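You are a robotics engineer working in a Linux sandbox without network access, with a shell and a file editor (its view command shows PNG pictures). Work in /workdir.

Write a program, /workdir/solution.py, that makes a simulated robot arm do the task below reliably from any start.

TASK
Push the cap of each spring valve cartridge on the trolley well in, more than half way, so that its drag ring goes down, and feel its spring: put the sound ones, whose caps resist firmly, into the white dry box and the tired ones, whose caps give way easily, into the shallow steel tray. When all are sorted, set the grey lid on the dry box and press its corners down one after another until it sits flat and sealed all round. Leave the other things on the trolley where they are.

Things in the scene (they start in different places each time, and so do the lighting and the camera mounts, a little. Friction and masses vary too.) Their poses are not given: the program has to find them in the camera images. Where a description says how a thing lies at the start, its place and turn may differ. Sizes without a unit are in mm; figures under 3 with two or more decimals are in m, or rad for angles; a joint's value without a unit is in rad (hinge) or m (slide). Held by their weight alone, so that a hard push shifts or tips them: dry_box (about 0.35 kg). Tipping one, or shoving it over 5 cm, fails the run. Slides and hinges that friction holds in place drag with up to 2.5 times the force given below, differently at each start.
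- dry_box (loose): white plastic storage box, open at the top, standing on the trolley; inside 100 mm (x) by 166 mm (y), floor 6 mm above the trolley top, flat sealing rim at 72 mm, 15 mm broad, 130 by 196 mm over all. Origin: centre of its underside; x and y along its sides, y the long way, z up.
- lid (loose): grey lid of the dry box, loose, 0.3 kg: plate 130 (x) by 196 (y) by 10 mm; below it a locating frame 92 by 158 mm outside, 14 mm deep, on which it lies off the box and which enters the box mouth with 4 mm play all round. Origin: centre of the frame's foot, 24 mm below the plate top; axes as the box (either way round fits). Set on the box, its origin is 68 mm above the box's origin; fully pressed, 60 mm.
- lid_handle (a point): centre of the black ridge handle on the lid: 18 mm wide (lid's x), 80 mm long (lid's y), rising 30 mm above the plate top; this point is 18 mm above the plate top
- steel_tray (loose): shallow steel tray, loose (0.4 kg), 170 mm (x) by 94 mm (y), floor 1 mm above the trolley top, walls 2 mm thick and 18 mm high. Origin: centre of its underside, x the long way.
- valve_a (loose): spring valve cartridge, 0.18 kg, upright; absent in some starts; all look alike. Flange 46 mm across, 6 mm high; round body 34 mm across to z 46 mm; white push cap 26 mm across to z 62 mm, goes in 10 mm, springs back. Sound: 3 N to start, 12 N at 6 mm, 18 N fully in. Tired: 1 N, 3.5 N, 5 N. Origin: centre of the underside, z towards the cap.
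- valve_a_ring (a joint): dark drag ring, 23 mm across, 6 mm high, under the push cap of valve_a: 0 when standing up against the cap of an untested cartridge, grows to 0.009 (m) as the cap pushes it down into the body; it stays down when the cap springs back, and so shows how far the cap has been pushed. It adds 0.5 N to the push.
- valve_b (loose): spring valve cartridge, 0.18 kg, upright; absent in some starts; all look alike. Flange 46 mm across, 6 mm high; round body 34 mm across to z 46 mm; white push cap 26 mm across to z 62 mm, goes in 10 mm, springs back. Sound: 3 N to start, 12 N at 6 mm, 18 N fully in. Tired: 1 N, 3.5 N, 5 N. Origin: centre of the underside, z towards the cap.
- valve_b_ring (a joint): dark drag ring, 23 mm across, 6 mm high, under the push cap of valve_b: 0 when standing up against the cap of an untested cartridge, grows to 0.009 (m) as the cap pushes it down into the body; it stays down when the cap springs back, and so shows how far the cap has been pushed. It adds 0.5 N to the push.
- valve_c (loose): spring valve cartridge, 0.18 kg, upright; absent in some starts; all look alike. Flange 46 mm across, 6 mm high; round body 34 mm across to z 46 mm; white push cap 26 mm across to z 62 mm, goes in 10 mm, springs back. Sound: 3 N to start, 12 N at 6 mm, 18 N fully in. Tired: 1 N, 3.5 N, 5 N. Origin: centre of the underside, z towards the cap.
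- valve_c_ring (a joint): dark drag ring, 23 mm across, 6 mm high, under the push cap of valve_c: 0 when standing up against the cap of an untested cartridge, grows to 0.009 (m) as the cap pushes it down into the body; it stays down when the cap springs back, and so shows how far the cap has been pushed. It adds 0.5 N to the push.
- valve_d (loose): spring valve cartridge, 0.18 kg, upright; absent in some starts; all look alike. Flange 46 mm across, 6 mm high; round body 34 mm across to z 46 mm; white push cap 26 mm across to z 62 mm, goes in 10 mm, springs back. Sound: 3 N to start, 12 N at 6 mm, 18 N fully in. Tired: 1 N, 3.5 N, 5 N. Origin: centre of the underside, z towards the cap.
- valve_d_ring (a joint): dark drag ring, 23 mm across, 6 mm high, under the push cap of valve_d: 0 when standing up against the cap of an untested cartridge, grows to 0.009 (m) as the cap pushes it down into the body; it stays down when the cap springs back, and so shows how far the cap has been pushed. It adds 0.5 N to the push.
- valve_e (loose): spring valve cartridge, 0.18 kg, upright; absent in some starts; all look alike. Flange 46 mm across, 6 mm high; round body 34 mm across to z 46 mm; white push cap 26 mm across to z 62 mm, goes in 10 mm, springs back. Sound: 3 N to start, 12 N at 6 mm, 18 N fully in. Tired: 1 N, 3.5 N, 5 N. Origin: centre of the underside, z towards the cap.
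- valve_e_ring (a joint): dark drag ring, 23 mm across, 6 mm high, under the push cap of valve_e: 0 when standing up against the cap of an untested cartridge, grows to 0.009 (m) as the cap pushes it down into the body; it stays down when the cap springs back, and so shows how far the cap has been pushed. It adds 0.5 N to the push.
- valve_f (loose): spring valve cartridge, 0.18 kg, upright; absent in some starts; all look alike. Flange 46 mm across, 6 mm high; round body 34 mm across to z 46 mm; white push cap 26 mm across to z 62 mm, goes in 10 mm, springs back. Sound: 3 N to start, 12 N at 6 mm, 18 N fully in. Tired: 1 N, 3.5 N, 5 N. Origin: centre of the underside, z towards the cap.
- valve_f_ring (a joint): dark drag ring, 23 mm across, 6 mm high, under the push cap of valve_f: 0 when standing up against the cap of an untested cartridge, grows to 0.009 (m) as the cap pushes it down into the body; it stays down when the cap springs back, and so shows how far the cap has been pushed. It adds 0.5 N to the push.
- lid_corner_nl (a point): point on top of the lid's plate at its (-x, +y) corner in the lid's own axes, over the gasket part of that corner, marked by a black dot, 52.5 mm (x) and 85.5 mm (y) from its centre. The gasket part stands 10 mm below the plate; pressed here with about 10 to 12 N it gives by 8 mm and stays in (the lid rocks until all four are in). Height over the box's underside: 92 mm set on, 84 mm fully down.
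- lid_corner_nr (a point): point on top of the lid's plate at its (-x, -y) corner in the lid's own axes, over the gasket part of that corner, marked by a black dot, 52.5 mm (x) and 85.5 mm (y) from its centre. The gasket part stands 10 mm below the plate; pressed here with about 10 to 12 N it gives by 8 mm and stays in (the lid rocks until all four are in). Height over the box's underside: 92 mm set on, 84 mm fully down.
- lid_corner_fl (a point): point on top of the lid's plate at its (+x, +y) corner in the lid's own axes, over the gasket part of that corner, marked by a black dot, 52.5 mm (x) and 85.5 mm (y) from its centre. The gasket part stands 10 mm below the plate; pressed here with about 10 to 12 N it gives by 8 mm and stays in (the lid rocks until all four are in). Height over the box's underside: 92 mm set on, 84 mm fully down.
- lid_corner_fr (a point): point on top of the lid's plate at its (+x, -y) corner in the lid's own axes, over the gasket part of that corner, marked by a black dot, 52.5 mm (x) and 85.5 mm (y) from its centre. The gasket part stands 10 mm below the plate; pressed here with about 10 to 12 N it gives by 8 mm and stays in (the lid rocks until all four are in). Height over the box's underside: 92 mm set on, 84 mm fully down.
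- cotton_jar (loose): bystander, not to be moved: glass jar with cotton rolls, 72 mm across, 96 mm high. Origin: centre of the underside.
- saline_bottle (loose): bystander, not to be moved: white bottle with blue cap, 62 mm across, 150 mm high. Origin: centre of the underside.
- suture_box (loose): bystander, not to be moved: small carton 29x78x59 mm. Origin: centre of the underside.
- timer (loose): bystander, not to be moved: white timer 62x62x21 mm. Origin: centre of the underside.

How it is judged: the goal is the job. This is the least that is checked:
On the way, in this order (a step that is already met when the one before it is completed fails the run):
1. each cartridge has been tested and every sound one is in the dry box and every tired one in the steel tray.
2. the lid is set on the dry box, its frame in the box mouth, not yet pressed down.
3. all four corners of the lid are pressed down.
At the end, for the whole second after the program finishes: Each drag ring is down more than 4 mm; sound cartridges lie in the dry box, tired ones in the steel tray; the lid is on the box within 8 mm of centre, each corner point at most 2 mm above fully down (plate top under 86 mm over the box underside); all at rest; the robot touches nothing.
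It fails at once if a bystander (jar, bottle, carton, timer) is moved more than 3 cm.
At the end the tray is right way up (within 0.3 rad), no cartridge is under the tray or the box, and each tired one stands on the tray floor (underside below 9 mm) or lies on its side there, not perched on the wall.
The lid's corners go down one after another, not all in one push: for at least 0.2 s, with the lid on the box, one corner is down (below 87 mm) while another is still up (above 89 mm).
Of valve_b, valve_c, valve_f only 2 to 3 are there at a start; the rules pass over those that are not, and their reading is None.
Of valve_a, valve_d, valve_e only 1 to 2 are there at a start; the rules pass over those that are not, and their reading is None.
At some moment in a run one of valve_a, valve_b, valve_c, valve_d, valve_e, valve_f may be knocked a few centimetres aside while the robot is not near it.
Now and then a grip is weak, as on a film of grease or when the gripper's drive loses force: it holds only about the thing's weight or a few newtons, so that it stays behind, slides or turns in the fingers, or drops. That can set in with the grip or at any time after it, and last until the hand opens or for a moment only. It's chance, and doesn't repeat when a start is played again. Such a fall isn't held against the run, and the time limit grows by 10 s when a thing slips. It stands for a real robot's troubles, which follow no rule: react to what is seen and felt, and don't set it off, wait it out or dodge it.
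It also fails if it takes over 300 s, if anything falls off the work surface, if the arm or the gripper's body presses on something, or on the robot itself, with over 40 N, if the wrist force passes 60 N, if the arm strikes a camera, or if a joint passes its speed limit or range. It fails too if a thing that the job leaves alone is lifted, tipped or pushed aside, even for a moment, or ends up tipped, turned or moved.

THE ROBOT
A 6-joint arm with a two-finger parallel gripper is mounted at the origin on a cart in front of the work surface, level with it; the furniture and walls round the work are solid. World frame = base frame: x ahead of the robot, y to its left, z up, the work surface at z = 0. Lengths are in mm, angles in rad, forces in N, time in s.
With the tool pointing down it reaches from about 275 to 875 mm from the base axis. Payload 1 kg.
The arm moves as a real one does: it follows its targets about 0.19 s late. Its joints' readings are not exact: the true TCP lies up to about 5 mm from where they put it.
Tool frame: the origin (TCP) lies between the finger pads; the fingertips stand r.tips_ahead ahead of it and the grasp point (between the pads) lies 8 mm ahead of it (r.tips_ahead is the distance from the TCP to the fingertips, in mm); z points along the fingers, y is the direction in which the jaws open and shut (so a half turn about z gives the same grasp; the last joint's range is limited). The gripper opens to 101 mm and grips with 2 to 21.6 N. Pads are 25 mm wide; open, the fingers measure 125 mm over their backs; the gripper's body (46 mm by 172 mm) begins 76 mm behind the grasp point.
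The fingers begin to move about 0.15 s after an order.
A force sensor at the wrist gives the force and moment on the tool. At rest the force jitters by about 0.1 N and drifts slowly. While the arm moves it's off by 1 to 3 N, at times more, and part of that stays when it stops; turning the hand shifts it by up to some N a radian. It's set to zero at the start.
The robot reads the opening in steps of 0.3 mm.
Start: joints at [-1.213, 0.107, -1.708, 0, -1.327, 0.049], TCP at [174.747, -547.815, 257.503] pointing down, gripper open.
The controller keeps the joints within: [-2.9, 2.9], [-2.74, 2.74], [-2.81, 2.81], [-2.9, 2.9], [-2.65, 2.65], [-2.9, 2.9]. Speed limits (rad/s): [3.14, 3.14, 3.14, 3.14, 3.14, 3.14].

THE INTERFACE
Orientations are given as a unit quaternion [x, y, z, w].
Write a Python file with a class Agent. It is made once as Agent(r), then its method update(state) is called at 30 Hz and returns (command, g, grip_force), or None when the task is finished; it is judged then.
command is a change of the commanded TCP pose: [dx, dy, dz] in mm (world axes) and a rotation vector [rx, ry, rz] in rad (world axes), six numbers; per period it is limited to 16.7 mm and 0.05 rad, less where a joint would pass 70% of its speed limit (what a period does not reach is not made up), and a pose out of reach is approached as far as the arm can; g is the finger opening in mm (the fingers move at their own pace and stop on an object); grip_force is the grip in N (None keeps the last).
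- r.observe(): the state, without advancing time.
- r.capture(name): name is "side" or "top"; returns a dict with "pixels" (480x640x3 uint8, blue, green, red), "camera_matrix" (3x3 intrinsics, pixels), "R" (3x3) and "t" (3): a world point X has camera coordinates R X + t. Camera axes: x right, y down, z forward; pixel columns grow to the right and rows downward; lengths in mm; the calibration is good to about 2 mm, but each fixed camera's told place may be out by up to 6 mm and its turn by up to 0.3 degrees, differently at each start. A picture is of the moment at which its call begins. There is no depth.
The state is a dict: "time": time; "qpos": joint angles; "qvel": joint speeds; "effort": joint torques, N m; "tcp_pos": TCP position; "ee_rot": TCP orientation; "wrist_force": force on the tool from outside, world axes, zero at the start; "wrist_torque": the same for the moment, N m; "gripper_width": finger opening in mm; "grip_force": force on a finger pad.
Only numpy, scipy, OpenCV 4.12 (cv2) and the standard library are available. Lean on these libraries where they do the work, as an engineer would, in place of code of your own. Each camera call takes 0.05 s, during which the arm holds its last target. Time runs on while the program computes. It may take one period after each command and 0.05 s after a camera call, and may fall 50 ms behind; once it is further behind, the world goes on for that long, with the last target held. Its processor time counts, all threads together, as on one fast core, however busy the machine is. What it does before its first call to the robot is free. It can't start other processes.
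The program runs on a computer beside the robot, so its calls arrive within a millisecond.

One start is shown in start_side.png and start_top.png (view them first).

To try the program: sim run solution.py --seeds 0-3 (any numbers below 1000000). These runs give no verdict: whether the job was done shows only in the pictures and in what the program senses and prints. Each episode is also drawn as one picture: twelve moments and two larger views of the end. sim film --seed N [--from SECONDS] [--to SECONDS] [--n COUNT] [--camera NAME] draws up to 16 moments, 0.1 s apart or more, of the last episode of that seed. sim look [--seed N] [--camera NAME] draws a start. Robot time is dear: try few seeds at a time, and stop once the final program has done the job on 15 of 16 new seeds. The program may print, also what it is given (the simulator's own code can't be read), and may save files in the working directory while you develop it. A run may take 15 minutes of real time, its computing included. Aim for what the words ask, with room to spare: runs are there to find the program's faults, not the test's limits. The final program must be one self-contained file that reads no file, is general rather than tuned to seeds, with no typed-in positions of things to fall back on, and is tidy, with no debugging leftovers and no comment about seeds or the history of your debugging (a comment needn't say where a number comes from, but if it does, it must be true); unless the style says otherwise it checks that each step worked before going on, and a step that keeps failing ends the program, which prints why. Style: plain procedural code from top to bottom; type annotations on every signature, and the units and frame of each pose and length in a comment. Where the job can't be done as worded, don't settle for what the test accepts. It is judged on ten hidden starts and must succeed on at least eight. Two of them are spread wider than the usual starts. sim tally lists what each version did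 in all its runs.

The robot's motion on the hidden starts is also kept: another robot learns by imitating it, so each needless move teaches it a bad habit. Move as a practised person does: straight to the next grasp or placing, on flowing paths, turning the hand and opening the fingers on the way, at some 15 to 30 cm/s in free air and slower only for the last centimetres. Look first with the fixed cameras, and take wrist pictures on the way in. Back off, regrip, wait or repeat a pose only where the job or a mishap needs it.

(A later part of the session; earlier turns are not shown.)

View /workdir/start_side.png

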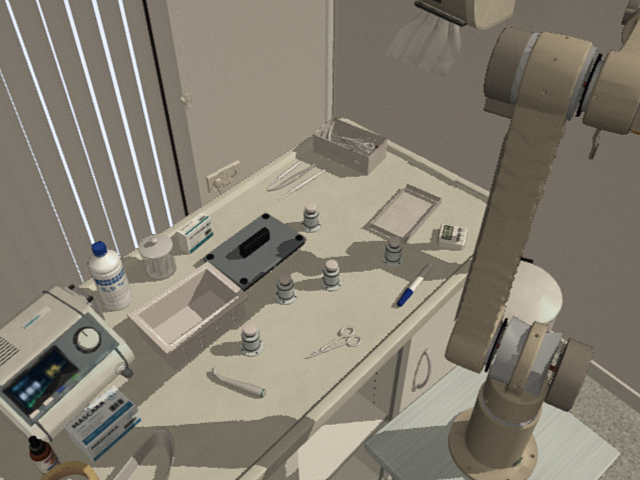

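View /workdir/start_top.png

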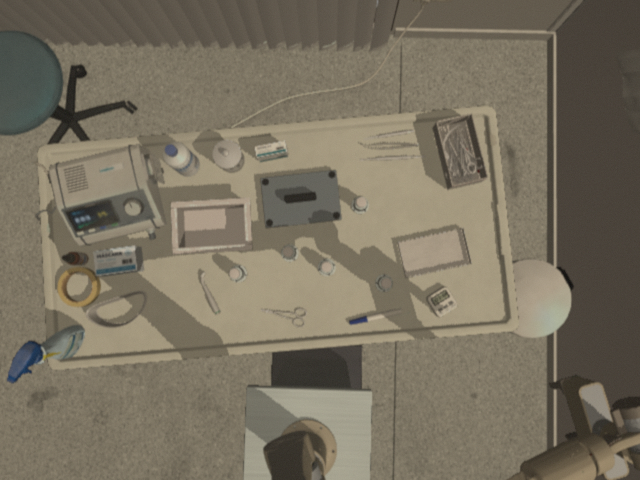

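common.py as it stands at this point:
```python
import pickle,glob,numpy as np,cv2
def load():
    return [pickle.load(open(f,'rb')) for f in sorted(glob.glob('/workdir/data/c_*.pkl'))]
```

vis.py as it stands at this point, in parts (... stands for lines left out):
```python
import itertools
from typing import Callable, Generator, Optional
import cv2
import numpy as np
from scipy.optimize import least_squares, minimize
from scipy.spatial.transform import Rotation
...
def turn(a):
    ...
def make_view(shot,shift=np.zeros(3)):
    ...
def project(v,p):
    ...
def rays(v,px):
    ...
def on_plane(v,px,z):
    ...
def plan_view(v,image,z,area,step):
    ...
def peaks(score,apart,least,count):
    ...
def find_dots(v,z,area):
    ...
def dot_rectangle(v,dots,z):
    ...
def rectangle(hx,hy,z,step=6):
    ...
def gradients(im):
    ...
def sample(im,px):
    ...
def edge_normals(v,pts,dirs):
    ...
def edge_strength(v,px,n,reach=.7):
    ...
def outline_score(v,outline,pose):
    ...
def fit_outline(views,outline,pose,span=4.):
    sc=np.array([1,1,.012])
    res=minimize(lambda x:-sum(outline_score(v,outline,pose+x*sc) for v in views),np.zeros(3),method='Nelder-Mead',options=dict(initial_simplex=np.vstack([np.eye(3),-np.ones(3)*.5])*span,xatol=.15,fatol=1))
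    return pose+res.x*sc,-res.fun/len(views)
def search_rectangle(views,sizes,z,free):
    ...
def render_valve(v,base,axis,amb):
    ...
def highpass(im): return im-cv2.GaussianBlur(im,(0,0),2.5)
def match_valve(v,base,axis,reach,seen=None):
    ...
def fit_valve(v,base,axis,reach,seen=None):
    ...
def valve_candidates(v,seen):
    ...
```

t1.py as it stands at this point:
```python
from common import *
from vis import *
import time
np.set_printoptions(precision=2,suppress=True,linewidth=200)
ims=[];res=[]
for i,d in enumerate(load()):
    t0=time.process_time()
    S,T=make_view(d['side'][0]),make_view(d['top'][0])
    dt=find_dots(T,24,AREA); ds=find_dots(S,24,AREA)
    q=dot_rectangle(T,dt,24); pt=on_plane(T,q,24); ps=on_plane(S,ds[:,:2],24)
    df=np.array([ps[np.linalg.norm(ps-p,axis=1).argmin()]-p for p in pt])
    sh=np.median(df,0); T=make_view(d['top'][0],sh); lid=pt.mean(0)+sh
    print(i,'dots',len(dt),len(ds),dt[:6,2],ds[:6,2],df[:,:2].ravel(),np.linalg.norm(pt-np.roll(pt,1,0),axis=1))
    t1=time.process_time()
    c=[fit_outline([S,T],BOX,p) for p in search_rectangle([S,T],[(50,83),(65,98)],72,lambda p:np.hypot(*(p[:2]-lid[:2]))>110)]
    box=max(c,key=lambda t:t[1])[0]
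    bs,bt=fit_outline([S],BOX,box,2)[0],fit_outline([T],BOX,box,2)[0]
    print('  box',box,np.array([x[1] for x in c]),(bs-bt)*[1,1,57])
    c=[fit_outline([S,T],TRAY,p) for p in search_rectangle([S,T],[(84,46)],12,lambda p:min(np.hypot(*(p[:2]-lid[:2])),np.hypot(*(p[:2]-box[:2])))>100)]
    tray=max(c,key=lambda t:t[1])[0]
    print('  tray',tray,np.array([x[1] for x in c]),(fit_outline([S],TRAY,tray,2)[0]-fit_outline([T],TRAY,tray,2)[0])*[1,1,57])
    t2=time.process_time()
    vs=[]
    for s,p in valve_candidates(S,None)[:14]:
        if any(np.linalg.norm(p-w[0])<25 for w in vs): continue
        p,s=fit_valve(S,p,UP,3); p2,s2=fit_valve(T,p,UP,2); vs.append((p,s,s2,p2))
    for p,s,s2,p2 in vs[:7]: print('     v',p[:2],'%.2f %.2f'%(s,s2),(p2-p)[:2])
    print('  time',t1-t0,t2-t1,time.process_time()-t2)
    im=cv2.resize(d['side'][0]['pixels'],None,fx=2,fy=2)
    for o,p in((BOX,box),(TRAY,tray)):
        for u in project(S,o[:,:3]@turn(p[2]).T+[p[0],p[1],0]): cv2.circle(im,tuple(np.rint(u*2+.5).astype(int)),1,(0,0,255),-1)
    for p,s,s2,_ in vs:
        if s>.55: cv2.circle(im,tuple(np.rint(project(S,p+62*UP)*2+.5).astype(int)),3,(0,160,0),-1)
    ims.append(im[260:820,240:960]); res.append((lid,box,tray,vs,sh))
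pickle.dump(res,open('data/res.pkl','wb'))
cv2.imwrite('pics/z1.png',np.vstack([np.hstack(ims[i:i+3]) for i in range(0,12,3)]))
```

```bash
cd /workdir; cat > p1.py <<'E'
"""Test spring valve cartridges by feel, sort them, then close and seal the dry box.

Units: mm, rad, N, s; pixels are (column, row). Unless a comment says otherwise, points are in
the scene frame: the world frame as the two cameras see it (x ahead, y left, z up from the
trolley top). The arm frame is the world frame as the arm's joint readings give it. The two
differ by some mm; the difference is learnt during the job from seeing the hand and from touch.
A flat pose is (x, y, turn about z).
"""
from typing import Any, Callable, Generator, Optional

import cv2
import numpy as np
from scipy.optimize import least_squares, minimize
from scipy.spatial.transform import Rotation

Array = np.ndarray
View = dict     # one picture with its camera model, see make_view
Valve = dict    # one cartridge, see new_valve
Job = dict      # all that is known about the robot and the scene, see run_job
Steps = Generator[tuple, None, Any]     # yields one robot command per period

UP = np.array([0.0, 0.0, 1.0])
AREA = np.array([[270.0, -560.0], [850.0, 520.0]])  # searched part of the arm's reach, x and y

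# Cartridge: (radius, from, to, brightness) of its cylinders, in mm along its axis.
VALVE_STACK = [(23, 0, 5, 0.9), (17, 5, 46, 0.85), (17.4, 8, 11, 0.25), (17.4, 38, 41, 0.25),
               (11.5, 46, 52, 0.15), (13, 52, 62, 1.0)]
VALVE_MIDDLE = 26.0     # mm along the axis: the middle of the body, which locates a cartridge
LYING_MIDDLE = 20.0     # mm: height of that point when the cartridge lies on its side
LYING_SLOPE = 0.15      # rad: a lying cartridge's axis dips towards the cap
CAP_TOP, CAP_STROKE = 62.0, 10.0                            # mm
BOX_FLOOR, BOX_RIM, TRAY_FLOOR, TRAY_RIM = 6.0, 72.0, 1.0, 18.0  # mm above the trolley top
BOX_INSIDE, BOX_OUTSIDE = (50.0, 83.0), (65.0, 98.0)        # half sizes in the box's x and y
TRAY_INSIDE = (83.0, 45.0)                                  # half sizes in the tray's x and y
# The lid's frame has its origin in the middle of the plate top; the plate is BOX_OUTSIDE large.
LID_DOTS = np.array([[52.5, 85.5, 0], [-52.5, 85.5, 0], [-52.5, -85.5, 0], [52.5, -85.5, 0]])
LID_LYING, LID_SET, LID_SEALED = 24.0, 92.0, 84.0           # plate top above the trolley top
HANDLE_HEIGHT = 30.0                                        # mm above the plate top


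class JobFailed(Exception):
    """A step cannot be done; the message says why."""


# ---------------------------------------------------------------- geometry and cameras

def turn(angle: float) -> Array:
    """Rotation matrix of a turn about z."""
    c, s = np.cos(angle), np.sin(angle)
    return np.array([[c, -s, 0], [s, c, 0], [0, 0, 1]])


def half_wrap(angle: float) -> float:
    """The angle of least size among those that differ from this one by half turns."""
    return (angle + np.pi / 2) % np.pi - np.pi / 2


def placed(points: Array, pose: Array) -> Array:
    """Points (..., 3) in a thing's own frame, put into the scene by its flat pose."""
    return points @ turn(pose[2]).T + [pose[0], pose[1], 0]


def corners(half: tuple, z: float) -> Array:
    """The corners of a level rectangle about the origin, anticlockwise."""
    return np.array([[sx * half[0], sy * half[1], z]
                     for sx, sy in ((1, 1), (-1, 1), (-1, -1), (1, -1))], float)


def make_view(shot: dict, mend: Array) -> View:
    """A picture with its camera shifted by mend[:3] (mm) and turned by mend[3:] (rad)."""
    eye = -shot["R"].T @ shot["t"] + mend[:3]
    to_pixels = shot["camera_matrix"] @ shot["R"] @ Rotation.from_rotvec(-mend[3:]).as_matrix()
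    colour = shot["pixels"].astype(np.float32)
    return {"eye": eye, "P": np.c_[to_pixels, -to_pixels @ eye], "rays": np.linalg.inv(to_pixels),
            "colour": colour, "grey": cv2.log(cv2.cvtColor(colour, cv2.COLOR_BGR2GRAY) + 20),
            "seen": np.ones(colour.shape[:2], np.float32)}


def project(view: View, points: Array) -> Array:
    """Pixels of points (..., 3)."""
    h = points @ view["P"][:, :3].T + view["P"][:, 3]
    return h[..., :2] / h[..., 2:]


def rays(view: View, pixels: Array) -> Array:
    """Directions in which pixels (..., 2) look."""
    return pixels @ view["rays"][:, :2].T + view["rays"][:, 2]


def on_plane(view: View, pixels: Array, z: float) -> Array:
    """The points at height z that pixels (..., 2) show."""
    ray = rays(view, pixels)
    return view["eye"] + ray * (z - view["eye"][2]) / ray[..., 2:]


def plan_view(view: View, image: Array, z: float, area: Array, step: float) -> Array:
    """The picture resampled on the plane at height z: columns along x, rows along y, step mm."""
    plane = np.array([[step, 0, area[0, 0]], [0, step, area[0, 1]], [0, 0, z], [0, 0, 1]])
    size = ((area[1] - area[0]) / step).astype(int) + 1
    return cv2.warpPerspective(image, view["P"] @ plane, tuple(size), None,
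                               cv2.INTER_LINEAR | cv2.WARP_INVERSE_MAP, cv2.BORDER_REPLICATE)


def silhouette(view: View, points: Array) -> Array:
    """The outline in pixels of the convex solid with these corner points."""
    return cv2.convexHull(project(view, points).astype(np.float32))[:, 0]


def camera_terms(eye: Array, point: Array) -> Array:
    """How x and y of a point seen at known height change with the camera's mend (2 x 6)."""
    ray = point - eye
    moved = np.c_[np.eye(3), np.cross(np.eye(3), ray).T]
    return moved[:2] - np.outer(ray[:2] / ray[2], moved[2])


def ridge(rows: Array, values: Array, spread: Array) -> Array:
    """Most likely x with rows @ x = values (good to 1 mm each) if x is 0 give or take spread."""
    return np.linalg.solve(rows.T @ rows + np.diag(spread ** -2.0), rows.T @ values)


def agree_cameras(shots: list, pairs: list) -> list:
    """Mends of the side and top camera that make them agree on (side pixel, top pixel, z) pairs."""
    side, top = (make_view(shot, np.zeros(6)) for shot in shots)
    rows, values = [], []
    for side_pixel, top_pixel, z in pairs:
        a, b = on_plane(side, side_pixel, z), on_plane(top, top_pixel, z)
        rows.append(np.c_[camera_terms(side["eye"], a), -camera_terms(top["eye"], b)])
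        values.append((b - a)[:2])
    spread = np.tile([3.5, 3.5, 3.5, 0.003, 0.003, 0.003], 2)    # mm and rad
    return np.split(ridge(np.vstack(rows), np.hstack(values), spread), 2)


def peaks(score: Array, apart: int, least: float, count: int) -> Array:
    """(column, row) of the highest local maxima of a score map, best first."""
    highest = cv2.dilate(score, np.ones((2 * apart + 1, 2 * apart + 1), np.uint8))
    rows, cols = np.nonzero((score >= highest) & (score > least))
    return np.c_[cols, rows][np.argsort(-score[rows, cols])[:count]]


def best_shift(score: Array) -> tuple[Array, float]:
    """Place of a square score map's maximum from its middle, to a part of a cell, and its value."""
    _, best, _, (col, row) = cv2.minMaxLoc(score[1:-1, 1:-1])
    before, at, after = np.array([score[row + 1, col:col + 3], score[row:row + 3, col + 1]]).T
    part = np.clip((before - after) / np.minimum(2 * (before + after - 2 * at), -1e-6), -0.5, 0.5)
    return np.array([col, row]) + 1 + part - len(score) // 2, best


# ---------------------------------------------------------------- seeing the lid

def find_dots(view: View, z: float, area: Array) -> Array:
    """Dark round dots on the plane at height z, as rows of (column, row, contrast)."""
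    step = 1.5  # mm a cell
    flat = plan_view(view, view["grey"], z, area, step)
    radius = np.hypot(*np.mgrid[-8:9, -8:9]) * step
    core, ring = radius < 4, abs(radius - 10.8) < 0.8
    smooth = cv2.GaussianBlur(flat, (0, 0), 0.8)
    contrast = cv2.erode(smooth, ring.astype(np.uint8)) - cv2.dilate(smooth, core.astype(np.uint8))
    contrast = cv2.GaussianBlur(contrast, (0, 0), 0.7)
    dots = []
    for cell in peaks(contrast, 6, 0.06, 24):
        centre = cell.astype(float)
        for _ in range(3):
            patch = np.exp(cv2.getRectSubPix(flat, (17, 17), tuple(centre)))
            level = 0.75 * np.median(patch[ring]) + 0.25 * patch[core].mean()
            mass = cv2.moments(np.clip(level - patch, 1e-6, None) * (radius < 10))
            centre += np.array([mass["m10"], mass["m01"]]) / mass["m00"] - 8
        pixel = project(view, np.r_[area[0] + centre * step, z])
        dots.append([*pixel, contrast[cell[1], cell[0]]])
    return np.array(dots).reshape(-1, 3)


def find_lid_dots(top: View, z: float) -> Optional[Array]:
    """Pixels of four dots laid out like LID_DOTS at about height z, or None."""
    dots = find_dots(top, z, AREA)
    at = on_plane(top, dots[:, :2], z)[:, :2]
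    apart = np.linalg.norm(at[:, None] - at, axis=2)
    best, best_score = None, 0.0
    for a, b in zip(*np.nonzero((apart > 85) & (apart < 115))):
        for c in np.nonzero((apart[b] > 148) & (apart[b] < 185) & (abs(apart[a] - 197) < 20))[0]:
            short, long = at[b] - at[a], at[c] - at[b]
            miss = np.linalg.norm(at - at[a] - long, axis=1)
            four = dots[[a, b, c, miss.argmin()]]
            score = four[:, 2].sum() - 0.03 * miss.min()
            if short[0] * long[1] > short[1] * long[0] and miss.min() < 12 and score > best_score:
                best, best_score = four[:, :2], score
    return best


def lid_from_dots(points: Array) -> tuple[Array, Array]:
    """The lid's pose (origin, rotation matrix) from its four dots (4 x 3)."""
    centre = points.mean(axis=0)
    return centre, Rotation.align_vectors(points - centre, LID_DOTS)[0].as_matrix()


def fit_lid(views: list, guess: tuple, slack: float) -> tuple[tuple, int]:
    """The lid's pose near a guess good to about slack mm, and how many dots bear it out."""
    expected = guess[0] + LID_DOTS @ guess[1].T
    margin = 2.5 * slack + 15
    area = np.array([expected.min(axis=0)[:2] - margin, expected.max(axis=0)[:2] + margin])
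    matches = []
    for view in views:
        dots = find_dots(view, guess[0][2], area)[:, :2]
        for dot, pixel in zip(LID_DOTS, project(view, expected)):
            miss = np.linalg.norm(dots - pixel, axis=1)
            if miss.min(initial=np.inf) < 2 + slack:
                matches.append((view, dot, dots[miss.argmin()]))

    def pose(change: Array) -> tuple[Array, Array]:
        return guess[0] + change[:3], Rotation.from_rotvec(change[3:] / 100).as_matrix() @ guess[1]

    def misses(change: Array) -> Array:
        origin, rotation = pose(change)
        seen = [project(view, origin + rotation @ dot) - pixel for view, dot, pixel in matches]
        return np.concatenate(seen + [0.4 * change / slack])

    fit = least_squares(misses, np.zeros(6), loss="soft_l1", xtol=1e-3, ftol=1e-3)
    return pose(fit.x), int((np.linalg.norm(fit.fun[:-6].reshape(-1, 2), axis=1) < 1.5).sum())


# ---------------------------------------------------------------- seeing outlines

def rectangle(half: tuple, z: float, bright: float = 0.0) -> Array:
    """An outline in a thing's own frame: rows of (point, anticlockwise direction, bright).

    bright is 1 where the inside is known to be the brighter side, -1 the outside, else 0.
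    """
    ends, rows = corners(half, z), []
    for a, b in zip(ends, np.roll(ends, -1, axis=0)):
        length = np.linalg.norm(b - a)
        along = (b - a) / length
        rows += [np.r_[a + s * along, along, bright]
                 for s in np.linspace(3, length - 3, int(length / 4))]
    return np.array(rows)


def circle(radius: float, z: float) -> Array:
    """A round outline, in the form that rectangle gives."""
    return np.array([[radius * np.cos(a), radius * np.sin(a), z, -np.sin(a), np.cos(a), 0, 0]
                     for a in np.radians(np.arange(0, 360, 15))])


def edge_strength(view: View, pixels: Array, normals: Array, bright: Array) -> Array:
    """0 to 1: the colour step across each pixel; below 0 if the wrong side is the brighter."""
    sides = np.array([pixels + 0.7 * normals, pixels - 0.7 * normals], np.float32)
    colours = cv2.remap(view["colour"], sides.reshape(-1, len(normals), 2), None, cv2.INTER_LINEAR)
    step = np.subtract(*colours.reshape(sides.shape[:-1] + (3,)))
    size = np.linalg.norm(step, axis=-1)
    return np.where(step.mean(axis=-1) * bright < -8, -1, 1) * size / (size + 25)


def outline_score(views: list, outline: Array, pose: Array) -> float:
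    """Mean edge strength along an outline at a flat pose."""
    points, along = placed(outline[:, :3], pose), outline[:, 3:6] @ turn(pose[2]).T
    total = 0.0
    for view in views:
        pixels = project(view, points)
        tangent = project(view, points + along) - pixels
        inward = tangent[:, ::-1] * [1, -1] / np.linalg.norm(tangent, axis=1, keepdims=True)
        total += edge_strength(view, pixels, inward, outline[:, 6]).mean()
    return total / len(views)


def fit_outline(views: list, outline: Array, pose: Array, span: float) -> tuple[Array, float]:
    """The best flat pose of an outline within some span mm of this one, and its score."""
    scale = np.array([1, 1, 1 / np.linalg.norm(outline[:, :2], axis=1).max()])
    start = np.vstack([np.eye(3), np.full(3, -0.5)]) * span
    fit = minimize(lambda x: -outline_score(views, outline, pose + x * scale), np.zeros(3),
                   method="Nelder-Mead", options={"initial_simplex": start, "xatol": 0.2,
                                                  "fatol": 1, "maxfev": 80})
    return pose + fit.x * scale, -fit.fun


def find_outline(views: list, outline: Array, turns: int, taken: list) -> tuple[Array, float]:
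    """The best flat pose of an outline clear of the taken blocks, and its score.

    It is tried at this many turns, spread over half a turn.
    """
    step, bins = 4.0, 36    # mm a cell; edge directions in half a turn
    z = outline[:, 2].max()
    edges = np.zeros(bins, object)
    for view in views:
        flat = plan_view(view, cv2.GaussianBlur(view["colour"], (0, 0), 0.6), z, AREA, step)
        gx, gy = cv2.Scharr(flat, -1, 1, 0) / 32, cv2.Scharr(flat, -1, 0, 1) / 32
        xx, xy, yy = (gx * gx).sum(axis=2), (gx * gy).sum(axis=2), (gy * gy).sum(axis=2)
        across = []
        for angle in np.arange(bins) * np.pi / bins:
            c, s = float(np.cos(angle)), float(np.sin(angle))
            across.append(np.sqrt(abs(s * s * xx - 2 * c * s * xy + c * c * yy)))
        for k in range(bins):
            clear = np.maximum(across[k] - across[k - bins // 2], 0)
            edges[k] = edges[k] + cv2.GaussianBlur(clear / (clear + 6), (0, 0), 0.7)
    top_edge = outline[outline[:, 2] == z]
    heading = np.rint(np.arctan2(top_edge[:, 4], top_edge[:, 3]) * bins / np.pi).astype(int) % bins
    middle = int(np.linalg.norm(top_edge[:, :2], axis=1).max() / step) + 1
    scores = []
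    for k in range(0, bins, bins // turns):
        cells = np.rint(top_edge[:, :3] @ turn(k * np.pi / bins).T / step).astype(int) + middle
        score = 1
        for h in np.unique(heading):
            kernel = np.zeros((2 * middle + 1, 2 * middle + 1), np.float32)
            np.add.at(kernel, (cells[heading == h, 1], cells[heading == h, 0]), 1)
            score = score * (0.1 + cv2.filter2D(edges[(h + k) % bins], -1, kernel / kernel.sum()))
        scores.append(score)
    scores = np.array(scores)
    poses = [np.r_[AREA[0] + cell * step, scores[:, cell[1], cell[0]].argmax() * np.pi / turns]
             for cell in peaks(scores.max(axis=0), 2, 0, 120)]
    free = [pose for pose in poses
            if all(gap(thing, placed(0.7 * top_edge[:, :3], pose)).min() > 0 for thing in taken)]
    fits = [fit_outline(views, outline, pose, 3) for pose in free[:4]]
    return max(fits, key=lambda fit: fit[1], default=(np.zeros(3), 0.0))


BOX_OUTLINE = np.vstack([rectangle(BOX_INSIDE, BOX_RIM, -1), rectangle(BOX_OUTSIDE, BOX_RIM, 1)])
TRAY_OUTLINE = np.vstack([rectangle((84, 46), TRAY_RIM), rectangle((84, 46), TRAY_FLOOR)])
# Bystanders that reach up to the hand: outline, turns to try, half sizes, rounding, height (mm).
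BYSTANDERS = [(circle(JAR_R, JAR_Z), 1, (0, 0), 36, 96),
              (circle(BOT_R, 150), 1, (0, 0), 31, 150),
              (rectangle((14.5, 39), 59), 18, (14.5, 39), 0, 59)]


def block(pose: Array, half: tuple, rounding: float, height: float) -> dict:
    """The room a thing takes: a rectangle at a flat pose, grown by rounding, up to a height."""
    return {"pose": pose, "half": half, "rounding": rounding, "height": height}


def gap(thing: dict, points: Array) -> Array:
    """Level distance of points (..., 3) from a block, below zero inside it."""
    pose = thing["pose"]
    beyond = abs((points[..., :2] - pose[:2]) @ turn(pose[2])[:2, :2]) - thing["half"]
    return (np.linalg.norm(np.maximum(beyond, 0), axis=-1) + np.minimum(beyond.max(axis=-1), 0)
            - thing["rounding"])


# ---------------------------------------------------------------- seeing cartridges

def highpass(image: Array) -> Array:
    """The fine detail of a picture, without shadows and shading."""
    return image - cv2.GaussianBlur(image, (0, 0), 2.5)


def draw_valve(view: View, middle: Array, axis: Array) -> tuple[list, Array]:
    """Ray-cast a cartridge in 41 x 41 pixels about its middle: lit and in shadow, and its mask."""
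    grid = (np.arange(82) - 0.5) / 2 - 20
    ray = rays(view, project(view, middle) + np.dstack(np.meshgrid(grid, grid)))
    eye = view["eye"] - middle + VALVE_MIDDLE * axis
    eye_along, ray_along = eye @ axis, ray @ axis + 1e-9
    eye_out, ray_out = eye - eye_along * axis, ray - ray_along[..., None] * axis
    speed = np.einsum("ijk,ijk->ij", ray_out, ray_out) + 1e-12
    nearest = -(ray_out @ eye_out) / speed
    miss = eye_out @ eye_out - nearest ** 2 * speed
    depth, paint, lit = np.full(miss.shape, np.inf), np.ones(miss.shape), np.ones(miss.shape)
    for radius, low, high, brightness in VALVE_STACK:
        chord = np.sqrt(np.maximum(radius ** 2 - miss, 0) / speed)
        ends = (low - eye_along) / ray_along, (high - eye_along) / ray_along
        enter = np.maximum(np.minimum(*ends), nearest - chord)
        hit = (enter < np.minimum(np.maximum(*ends), nearest + chord)) & (enter < depth)
        facing_up = np.where(enter > nearest - chord, -np.sign(ray_along) * axis[2],
                             (eye_out[2] + enter * ray_out[..., 2]) / radius)
        depth[hit], paint[hit], lit[hit] = enter[hit], brightness, np.maximum(facing_up[hit], 0)
    mask, *looks = (cv2.resize(image.astype(np.float32), (41, 41), interpolation=cv2.INTER_AREA)
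                    for image in (depth < np.inf, paint * (0.5 + 0.5 * lit),
                                  paint * (0.9 + 0.1 * lit)))
    return ([highpass(np.log(cv2.GaussianBlur(look, (0, 0), 0.6) + 0.1)) for look in looks],
            (mask > 0.2).astype(np.float32))


def match_valve(view: View, middle: Array, axis: Array, reach: int) -> Array:
    """Likeness (up to 1) to a cartridge, for shifts of up to reach pixels; skips hidden pixels."""
    looks, mask = draw_valve(view, middle, axis)
    size, centre = (41 + 2 * reach, 41 + 2 * reach), tuple(project(view, middle))
    seen = cv2.getRectSubPix(view["seen"], size, centre)
    image = highpass(cv2.getRectSubPix(view["grey"], size, centre)) * seen
    image_power = cv2.matchTemplate(image ** 2 + 0.001 * seen, mask, cv2.TM_CCORR) + 0.01
    scores = []
    for look in looks:
        power = mask * look ** 2
        look_power = 0.85 * cv2.matchTemplate(seen, power, cv2.TM_CCORR) + 0.15 * power.sum()
        scores.append(cv2.matchTemplate(image, mask * look, cv2.TM_CCORR)
                      / np.sqrt(image_power * look_power))
    return np.maximum(*scores)


def fit_valve(view: View, middle: Array, axis: Array, reach: int) -> tuple[Array, float]:
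    """A cartridge's middle, at the same height and within reach pixels, and the likeness."""
    shift, score = best_shift(match_valve(view, middle, axis, reach + 1))
    return on_plane(view, project(view, middle) + shift, middle[2]), score


def valve_hints(view: View, middle: Array, axis: Array, reach: int) -> list:
    """(likeness, middle) of the places within reach pixels that look like a cartridge."""
    score = match_valve(view, middle, axis, reach)
    return [(score[row, col], on_plane(view, project(view, middle) + [col - reach, row - reach],
                                       middle[2])) for col, row in peaks(score, 5, 0.3, 6)]


def tiles(z: float) -> list:
    """Points at height z, about 190 mm apart, that cover the searched area."""
    return [np.array([x, y, z]) for x in np.linspace(*AREA[:, 0], 7)[1::2]
            for y in np.linspace(*AREA[:, 1], 13)[1::2]]


def distinct(hints: list, count: int) -> list:
    """The best few of (likeness, middle, ...) hints, no two at the same place."""
    kept = []
    for hint in sorted(hints, key=lambda hint: -hint[0]):
        if len(kept) < count and all(np.linalg.norm(hint[1] - other[1]) > 20 for other in kept):
            kept.append(hint)
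    return kept


def hide_behind_box(view: View, box: Array) -> None:
    """Mark the pixels that the dry box covers as hidden."""
    solid = np.vstack([corners(BOX_OUTSIDE, BOX_RIM), corners(BOX_INSIDE, 0)])
    cv2.fillConvexPoly(view["seen"], np.rint(silhouette(view, placed(solid, box))).astype(int), 0)


# ---------------------------------------------------------------- the first look

def new_valve(middle: Array) -> Valve:
    """A standing, untested cartridge. "sound" becomes True or False once it has been pressed."""
    return {"middle": middle, "axis": UP, "sound": None, "sorted": False}


def read_scene(shots: list) -> dict:
    """Find all things in a side and a top picture, and mend the cameras to agree on them."""
    side, top = (make_view(shot, np.zeros(6)) for shot in shots)
    top_dots = find_lid_dots(top, LID_LYING)
    if top_dots is None:
        raise JobFailed("the lid is not in sight")
    side_dots, pairs = find_dots(side, LID_LYING, AREA)[:, :2], []
    for dot in top_dots:
        miss = np.linalg.norm(side_dots - project(side, on_plane(top, dot, LID_LYING)), axis=1)
        if miss.min(initial=np.inf) < 13:
            pairs.append((side_dots[miss.argmin()], dot, LID_LYING))
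    if len(pairs) < 2:
        raise JobFailed("the two cameras do not agree on the lid")
    side, top = map(make_view, shots, agree_cameras(shots, pairs))

    hints = [hint for view, reach in ((side, 62), (top, 42)) for hint in distinct(
        [hint for tile in tiles(VALVE_MIDDLE) for hint in valve_hints(view, tile, UP, reach)], 8)]
    spots = []
    for _, middle in distinct(hints, 12):
        (a, side_score), (b, top_score) = (fit_valve(view, middle, UP, 4) for view in (side, top))
        if min(side_score, top_score) > 0.5:
            pairs.append((project(side, a), project(top, b), VALVE_MIDDLE))
        spots.append(project(top, b))
    mends = agree_cameras(shots, pairs)
    side, top = views = list(map(make_view, shots, mends))

    lid, _ = fit_lid(views, lid_from_dots(on_plane(top, top_dots, LID_LYING)), 2)
    taken = [lid_block(lid)]
    box, box_score = find_outline(views, BOX_OUTLINE, 36, taken)
    taken.append(block(box, BOX_OUTSIDE, 0, BOX_RIM))
    tray, tray_score = find_outline(views, TRAY_OUTLINE, 36, taken)
    taken.append(block(tray, TRAY_INSIDE, 2, TRAY_RIM))
    print('box',box_score,'tray',tray_score)#DBG
    if min(box_score, tray_score) < 0.3:
        raise JobFailed("the dry box or the tray is not in sight")

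    hide_behind_box(side, box)
    found = []
    for pixel in spots:
        b, top_score = fit_valve(top, on_plane(top, pixel, VALVE_MIDDLE), UP, 1)
        a, side_score = fit_valve(side, b, UP, 2)
        print('   v %.2f %.2f'%(side_score,top_score),(a-b)[:2]) if side_score+top_score>.6 else 0#DBG
        if side_score + top_score > 0.95 and all(gap(thing, a) > 10 for thing in taken):
            found.append((side_score, (a + b) / 2))
    valves = [new_valve(middle) for _, middle in distinct(found, 6)]
    if len(valves) < 3:
        raise JobFailed(f"only {len(valves)} cartridges are in sight")

    taken += [valve_block(valve) for valve in valves]
    bystanders = []
    for outline, turns, half, rounding, height in BYSTANDERS:
        pose, score = find_outline(views, outline, turns, taken + bystanders)
        print('   by',pose,score)#DBG
        bystanders.append(block(pose, half, rounding, height))
    return {"mends": dict(zip(("side", "top"), mends)), "eye": side["eye"], "lid": lid, "box": box,
            "tray": tray, "valves": valves, "bystanders": bystanders}


def heading_of(direction: Array) -> float:
    """The turn about z of a direction."""
    return float(np.arctan2(direction[1], direction[0]))


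def lid_block(lid: tuple) -> dict:
    """The room the lid takes."""
    origin, rotation = lid
    return block(np.r_[origin[:2], heading_of(rotation[:, 0])], BOX_OUTSIDE, 0,
                 origin[2] + HANDLE_HEIGHT)


def valve_block(valve: Valve) -> dict:
    """The room a cartridge takes, standing or lying."""
    middle, axis = valve["middle"], valve["axis"]
    if axis[2] > 0.5:
        return block(np.r_[middle[:2], 0], (0, 0), 23, middle[2] + CAP_TOP - VALVE_MIDDLE)
    return block(np.r_[(middle + 4 * axis)[:2], heading_of(axis)], (23, 13), 9, middle[2] + 26)
E
cat > t3.py <<'E'
from common import *
import time
JAR_R,JAR_Z,BOT_R=36,84,14
exec(open('p1.py').read())
np.set_printoptions(precision=1,suppress=True,linewidth=200)
ims=[]
for i,d in enumerate(load()):
    t0=time.process_time()
    shots=[d['side'][0],d['top'][0]]
    s=read_scene(shots)
    S,T=map(make_view,shots,s['mends'].values())
    print(i,len(s['valves']),'t %.2f'%(time.process_time()-t0),s['lid'][0],s['lid'][1][:2,2]*100,(fit_outline([S],BOX_OUTLINE,s['box'],2)[0]-fit_outline([T],BOX_OUTLINE,s['box'],2)[0])*[1,1,57])
    im=cv2.resize(d['side'][0]['pixels'],None,fx=2,fy=2)
    for o,p in[(BOX_OUTLINE,s['box']),(TRAY_OUTLINE,s['tray'])]+[(b[0],x['pose']) for b,x in zip(BYSTANDERS,s['bystanders'])]:
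        for u in project(S,placed(o[:,:3],p)): cv2.circle(im,tuple(np.rint(u*2+.5).astype(int)),1,(0,0,255),-1)
    for v in s['valves']: cv2.circle(im,tuple(np.rint(project(S,v['middle']+36*UP)*2+.5).astype(int)),3,(0,160,0),-1)
    ims.append(im[260:820,160:940])
cv2.imwrite('pics/z1.png',np.vstack([np.hstack(ims[i:i+3]) for i in range(0,12,3)]))
E
OMP_NUM_THREADS=1 python3 t3.py
```

View /workdir/pics/z1.png

```text
box 0.615530247985124 tray 0.62798399387648
   v 0.74 0.77 [0.1 0. ]
   v 0.67 0.69 [ 1.1 -0.9]
   v 0.71 0.69 [-0.2 -0.1]
   v 0.09 0.52 [-3.6  3. ]
   v 0.27 0.53 [ 5.7 -5.4]
   v 0.19 0.43 [-3.6  5.4]
   v 0.24 0.39 [ 9.9 -1.5]
   by [718.3 318.5  -0.1] 0.4685434132847036
   by [ 427.9 -345.7    0.1] 0.5651815432873374
   by [728.6  91.4   0.2] 0.6003011030079108
0 3 t 1.05 [ 530.8 -255.4   23.8] [ 0.4 -0.2] [-0.9  0.4 -0. ]
box 0.6527348332158411 tray 0.6627867199674925
   v 0.75 0.60 [ 0.5 -1.3]
   v 0.79 0.62 [0.8 2. ]
   v 0.79 0.55 [0.4 0.5]
   v 0.75 0.58 [0.3 0. ]
   v 0.09 0.59 [-0.9  0.4]
   v 0.24 0.54 [-5.7 -0.3]
   v 0.20 0.58 [-1.2 -3.9]
   v 0.47 0.54 [-0.4  0. ]
   v 0.23 0.44 [-4.2 -1.8]
   v 0.35 0.31 [-6.   1.8]
   by [682.1 239.8  -0. ] 0.4777885934359737
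   by [698.2 332.2   0.2] 0.6072780169389183
   by [715.6 150.2   0.4] 0.5622297306196375
1 5 t 1.04 [505.8 178.3  24. ] [ 0.2 -0.3] [-1.3  1.1  0. ]
box 0.6095132989123231 tray 0.7163949204589557
   v 0.75 0.75 [ 0.3 -0.7]
   v 0.79 0.76 [0.6 0.4]
   v 0.79 0.72 [-0.2  0.4]
   v 0.76 0.73 [-0.7 -1.1]
   v 0.24 0.63 [-0.2  2.4]
   v 0.14 0.54 [-8.2 -0.7]
   v 0.23 0.57 [-3.7  2. ]
   v 0.26 0.53 [-3.7  3.3]
   v 0.32 0.42 [ 8.8 -1.4]
   v 0.39 0.25 [ 5.1 -0.8]
   v 0.41 0.38 [ 2.9 -5.3]
   by [701.3 211.5   0.1] 0.4956421952411944
   by [721.8 316.9   0.2] 0.6578140577040529
   by [722.8 114.1   0.7] 0.6589501028667062
2 4 t 1.06 [519.9 251.9  24. ] [-0.4 -0.2] [-1.2  2.5 -0.3]
box 0.6174479767661831 tray 0.7020827232366388
   v 0.88 0.76 [ 0.2 -0.1]
   v 0.82 0.85 [0.2 0.2]
   v 0.85 0.61 [0.  0.5]
   v 0.85 0.80 [ 0.1 -0.4]
   v 0.79 0.81 [-0.4  1. ]
   v 0.21 0.56 [-9.7  0.5]
   v 0.35 0.58 [-2.9  2.8]
   v 0.06 0.58 [-1.8  0.2]
   by [705.9 217.    0. ] 0.4460912418862738
   by [693.5 320.5   0.4] 0.6120103954242215
   by [730.7 100.4   0.8] 0.6214210737726726
3 5 t 1.07 [ 566.6 -303.1   24.1] [0.  0.5] [-2.1  2.  -0.3]
box 0.5425471270845522 tray 0.6989636863168209
   v 0.85 0.85 [ 0.2 -0.3]
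   v 0.86 0.81 [ 0.4 -0.2]
   v 0.84 0.68 [ 0.  -0.2]
   v 0.35 0.56 [-2.2  2.3]
   v 0.18 0.56 [ 0.4 -3.8]
   v 0.35 0.58 [-3.2  4. ]
   v 0.17 0.56 [-1.4  1.4]
   v 0.21 0.43 [-2.6  5.3]
   v 0.28 0.37 [3.8 4.3]
   by [590.7 321.   -0. ] 0.48860727782808944
   by [700.8 274.4   0. ] 0.665134781924605
   by [ 704.3 -342.9    1.8] 0.6416686646326745
4 3 t 1.05 [630.   38.9  23.7] [ 0.2 -0.2] [-1.4  0.6 -0.2]
box 0.5247832544204714 tray 0.7160030259669641
   v 0.87 0.79 [ 0. -0.]
   v 0.84 0.76 [ 0.6 -0.4]
   v 0.87 0.72 [ 0.2 -0.2]
   v 0.36 0.60 [-3.3  4. ]
   v 0.16 0.57 [-7.9  1.7]
   v 0.31 0.52 [-4.3  5.6]
   v 0.24 0.50 [-4.6  0.6]
   v 0.27 0.52 [ 0.8 -2.8]
   by [708.5 318.7  -0. ] 0.4542093634433556
   by [643.3 374.2   0.1] 0.5016844036620967
   by [730.2 127.8   0.5] 0.5575098526378631
5 4 t 1.08 [544.1 206.3  23.7] [ 0.7 -0.2] [-1.1  0.6  0.1]
box 0.5877320281078744 tray 0.6741887327218927
   v 0.83 0.75 [ 0.5 -0.4]
   v 0.81 0.77 [-0.2 -0.4]
   v 0.78 0.74 [0.2 0.9]
   v 0.77 0.67 [1.  0.1]
   v 0.81 0.80 [0.5 0.3]
   v 0.34 0.51 [-2.7  1.7]
   v 0.16 0.51 [-10.6  -0.4]
   v 0.20 0.54 [-2.9  1.5]
   by [727.4 223.   -0. ] 0.5317665707416169
   by [710.8 312.8   0.2] 0.636604701921544
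   by [726.7  95.1   0.5] 0.5148907966784869
6 5 t 1.08 [625.9  26.5  24. ] [-0.5 -0. ] [-1.4  1.6 -0.5]
box 0.5579963453556196 tray 0.6938146420531097
   v 0.86 0.59 [ 0.2 -0.1]
   v 0.82 0.85 [-0.6 -0.4]
   v 0.87 0.81 [0.4 0.1]
   v 0.83 0.69 [ 0.7 -0.3]
   v 0.85 0.79 [0.1 0.1]
   v 0.35 0.58 [-3.6  2.3]
   v 0.21 0.53 [-0.2 -2.6]
   v 0.18 0.50 [-4.7  1.5]
   v 0.43 0.55 [-1.   6.2]
   by [722.5 212.3   0.2] 0.5076166826153932
   by [692.8 322.6  -0.1] 0.6179820625984813
   by [ 709.1 -342.7    1.8] 0.6053959203789895
7 5 t 1.07 [509.1 279.   23.7] [-0.1 -0.1] [-1.3  0.2  0.5]
box 0.5944950756936849 tray 0.7150922314187088
   v 0.87 0.70 [ 0.4 -0.7]
   v 0.86 0.71 [-0.1  0.2]
   v 0.81 0.74 [-0.5  0.6]
   v 0.83 0.80 [ 0.3 -1. ]
   v 0.82 0.76 [ 0.7 -0.2]
   v 0.22 0.58 [-4.6  1.6]
   v 0.18 0.57 [-2.5 -1.8]
   v 0.28 0.52 [-5.6  5.5]
   v 0.36 0.54 [-3.1  4. ]
   by [715.3 213.2   0.1] 0.5080243813654725
   by [719.4 309.3   0.3] 0.6101098462404492
   by [ 706.3 -350.1    1.8] 0.5985174363484298
8 5 t 1.06 [ 552.4 -301.1   23.8] [0.2 0.2] [-1.3  1.1  0.1]
box 0.6355506834189993 tray 0.6883407772378214
   v 0.79 0.74 [0.1 0.1]
   v 0.78 0.73 [ 0.3 -0.5]
   v 0.80 0.82 [-0.1 -0.1]
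   v 0.76 0.75 [0.2 0.6]
   v 0.78 0.70 [ 0.3 -0.2]
   v 0.18 0.55 [-8.8  1.6]
   v 0.18 0.56 [2.8 3.9]
   v 0.23 0.54 [-0.1  0.8]
   v 0.35 0.35 [ 4. -1.]
   by [596.7 459.7   0. ] 0.4342904779876423
   by [707.1 312.2  -0.1] 0.6414659186970335
   by [739.7 101.    0.2] 0.6030075119057396
9 5 t 1.06 [551.4 226.1  23.8] [ 0.1 -0.3] [-2.   1.6  0.1]
box 0.6203215402793898 tray 0.6209875969387634
   v 0.77 0.64 [ 0.5 -0.1]
   v 0.77 0.76 [ 0.1 -0.5]
   v 0.75 0.65 [-0.5 -0.1]
   v 0.40 0.52 [-2.  0.]
   v 0.25 0.45 [-3.3  5.1]
   v 0.25 0.45 [-5.9  5.3]
   by [716. 223.   0.] 0.4910554862622651
   by [708.3 324.4   0. ] 0.6189725279780256
   by [747.7 131.2   0.4] 0.5380840335420529
10 3 t 1.02 [530.2 254.8  23.9] [0.3 0. ] [-1.9  1.8  0. ]
box 0.6491125891329121 tray 0.635560607858787
   v 0.74 0.82 [ 0.3 -0.3]
   v 0.67 0.78 [-0.  -0.3]
   v 0.68 0.67 [0.1 0.3]
   v 0.71 0.64 [-0.5  0. ]
   v 0.22 0.55 [-5.   4.3]
   v 0.18 0.52 [-4.   3.5]
   v 0.11 0.50 [1.4 4.4]
   by [715.4 317.1  -0. ] 0.47832595688306245
   by [649.8 287.8   0.1] 0.4432011821071736
   by [734.   73.8   0.1] 0.6148885267250656
11 4 t 1.07 [ 539.5 -215.2   24.1] [ 0.1 -0.1] [-0.7  2.2  0.1]
```

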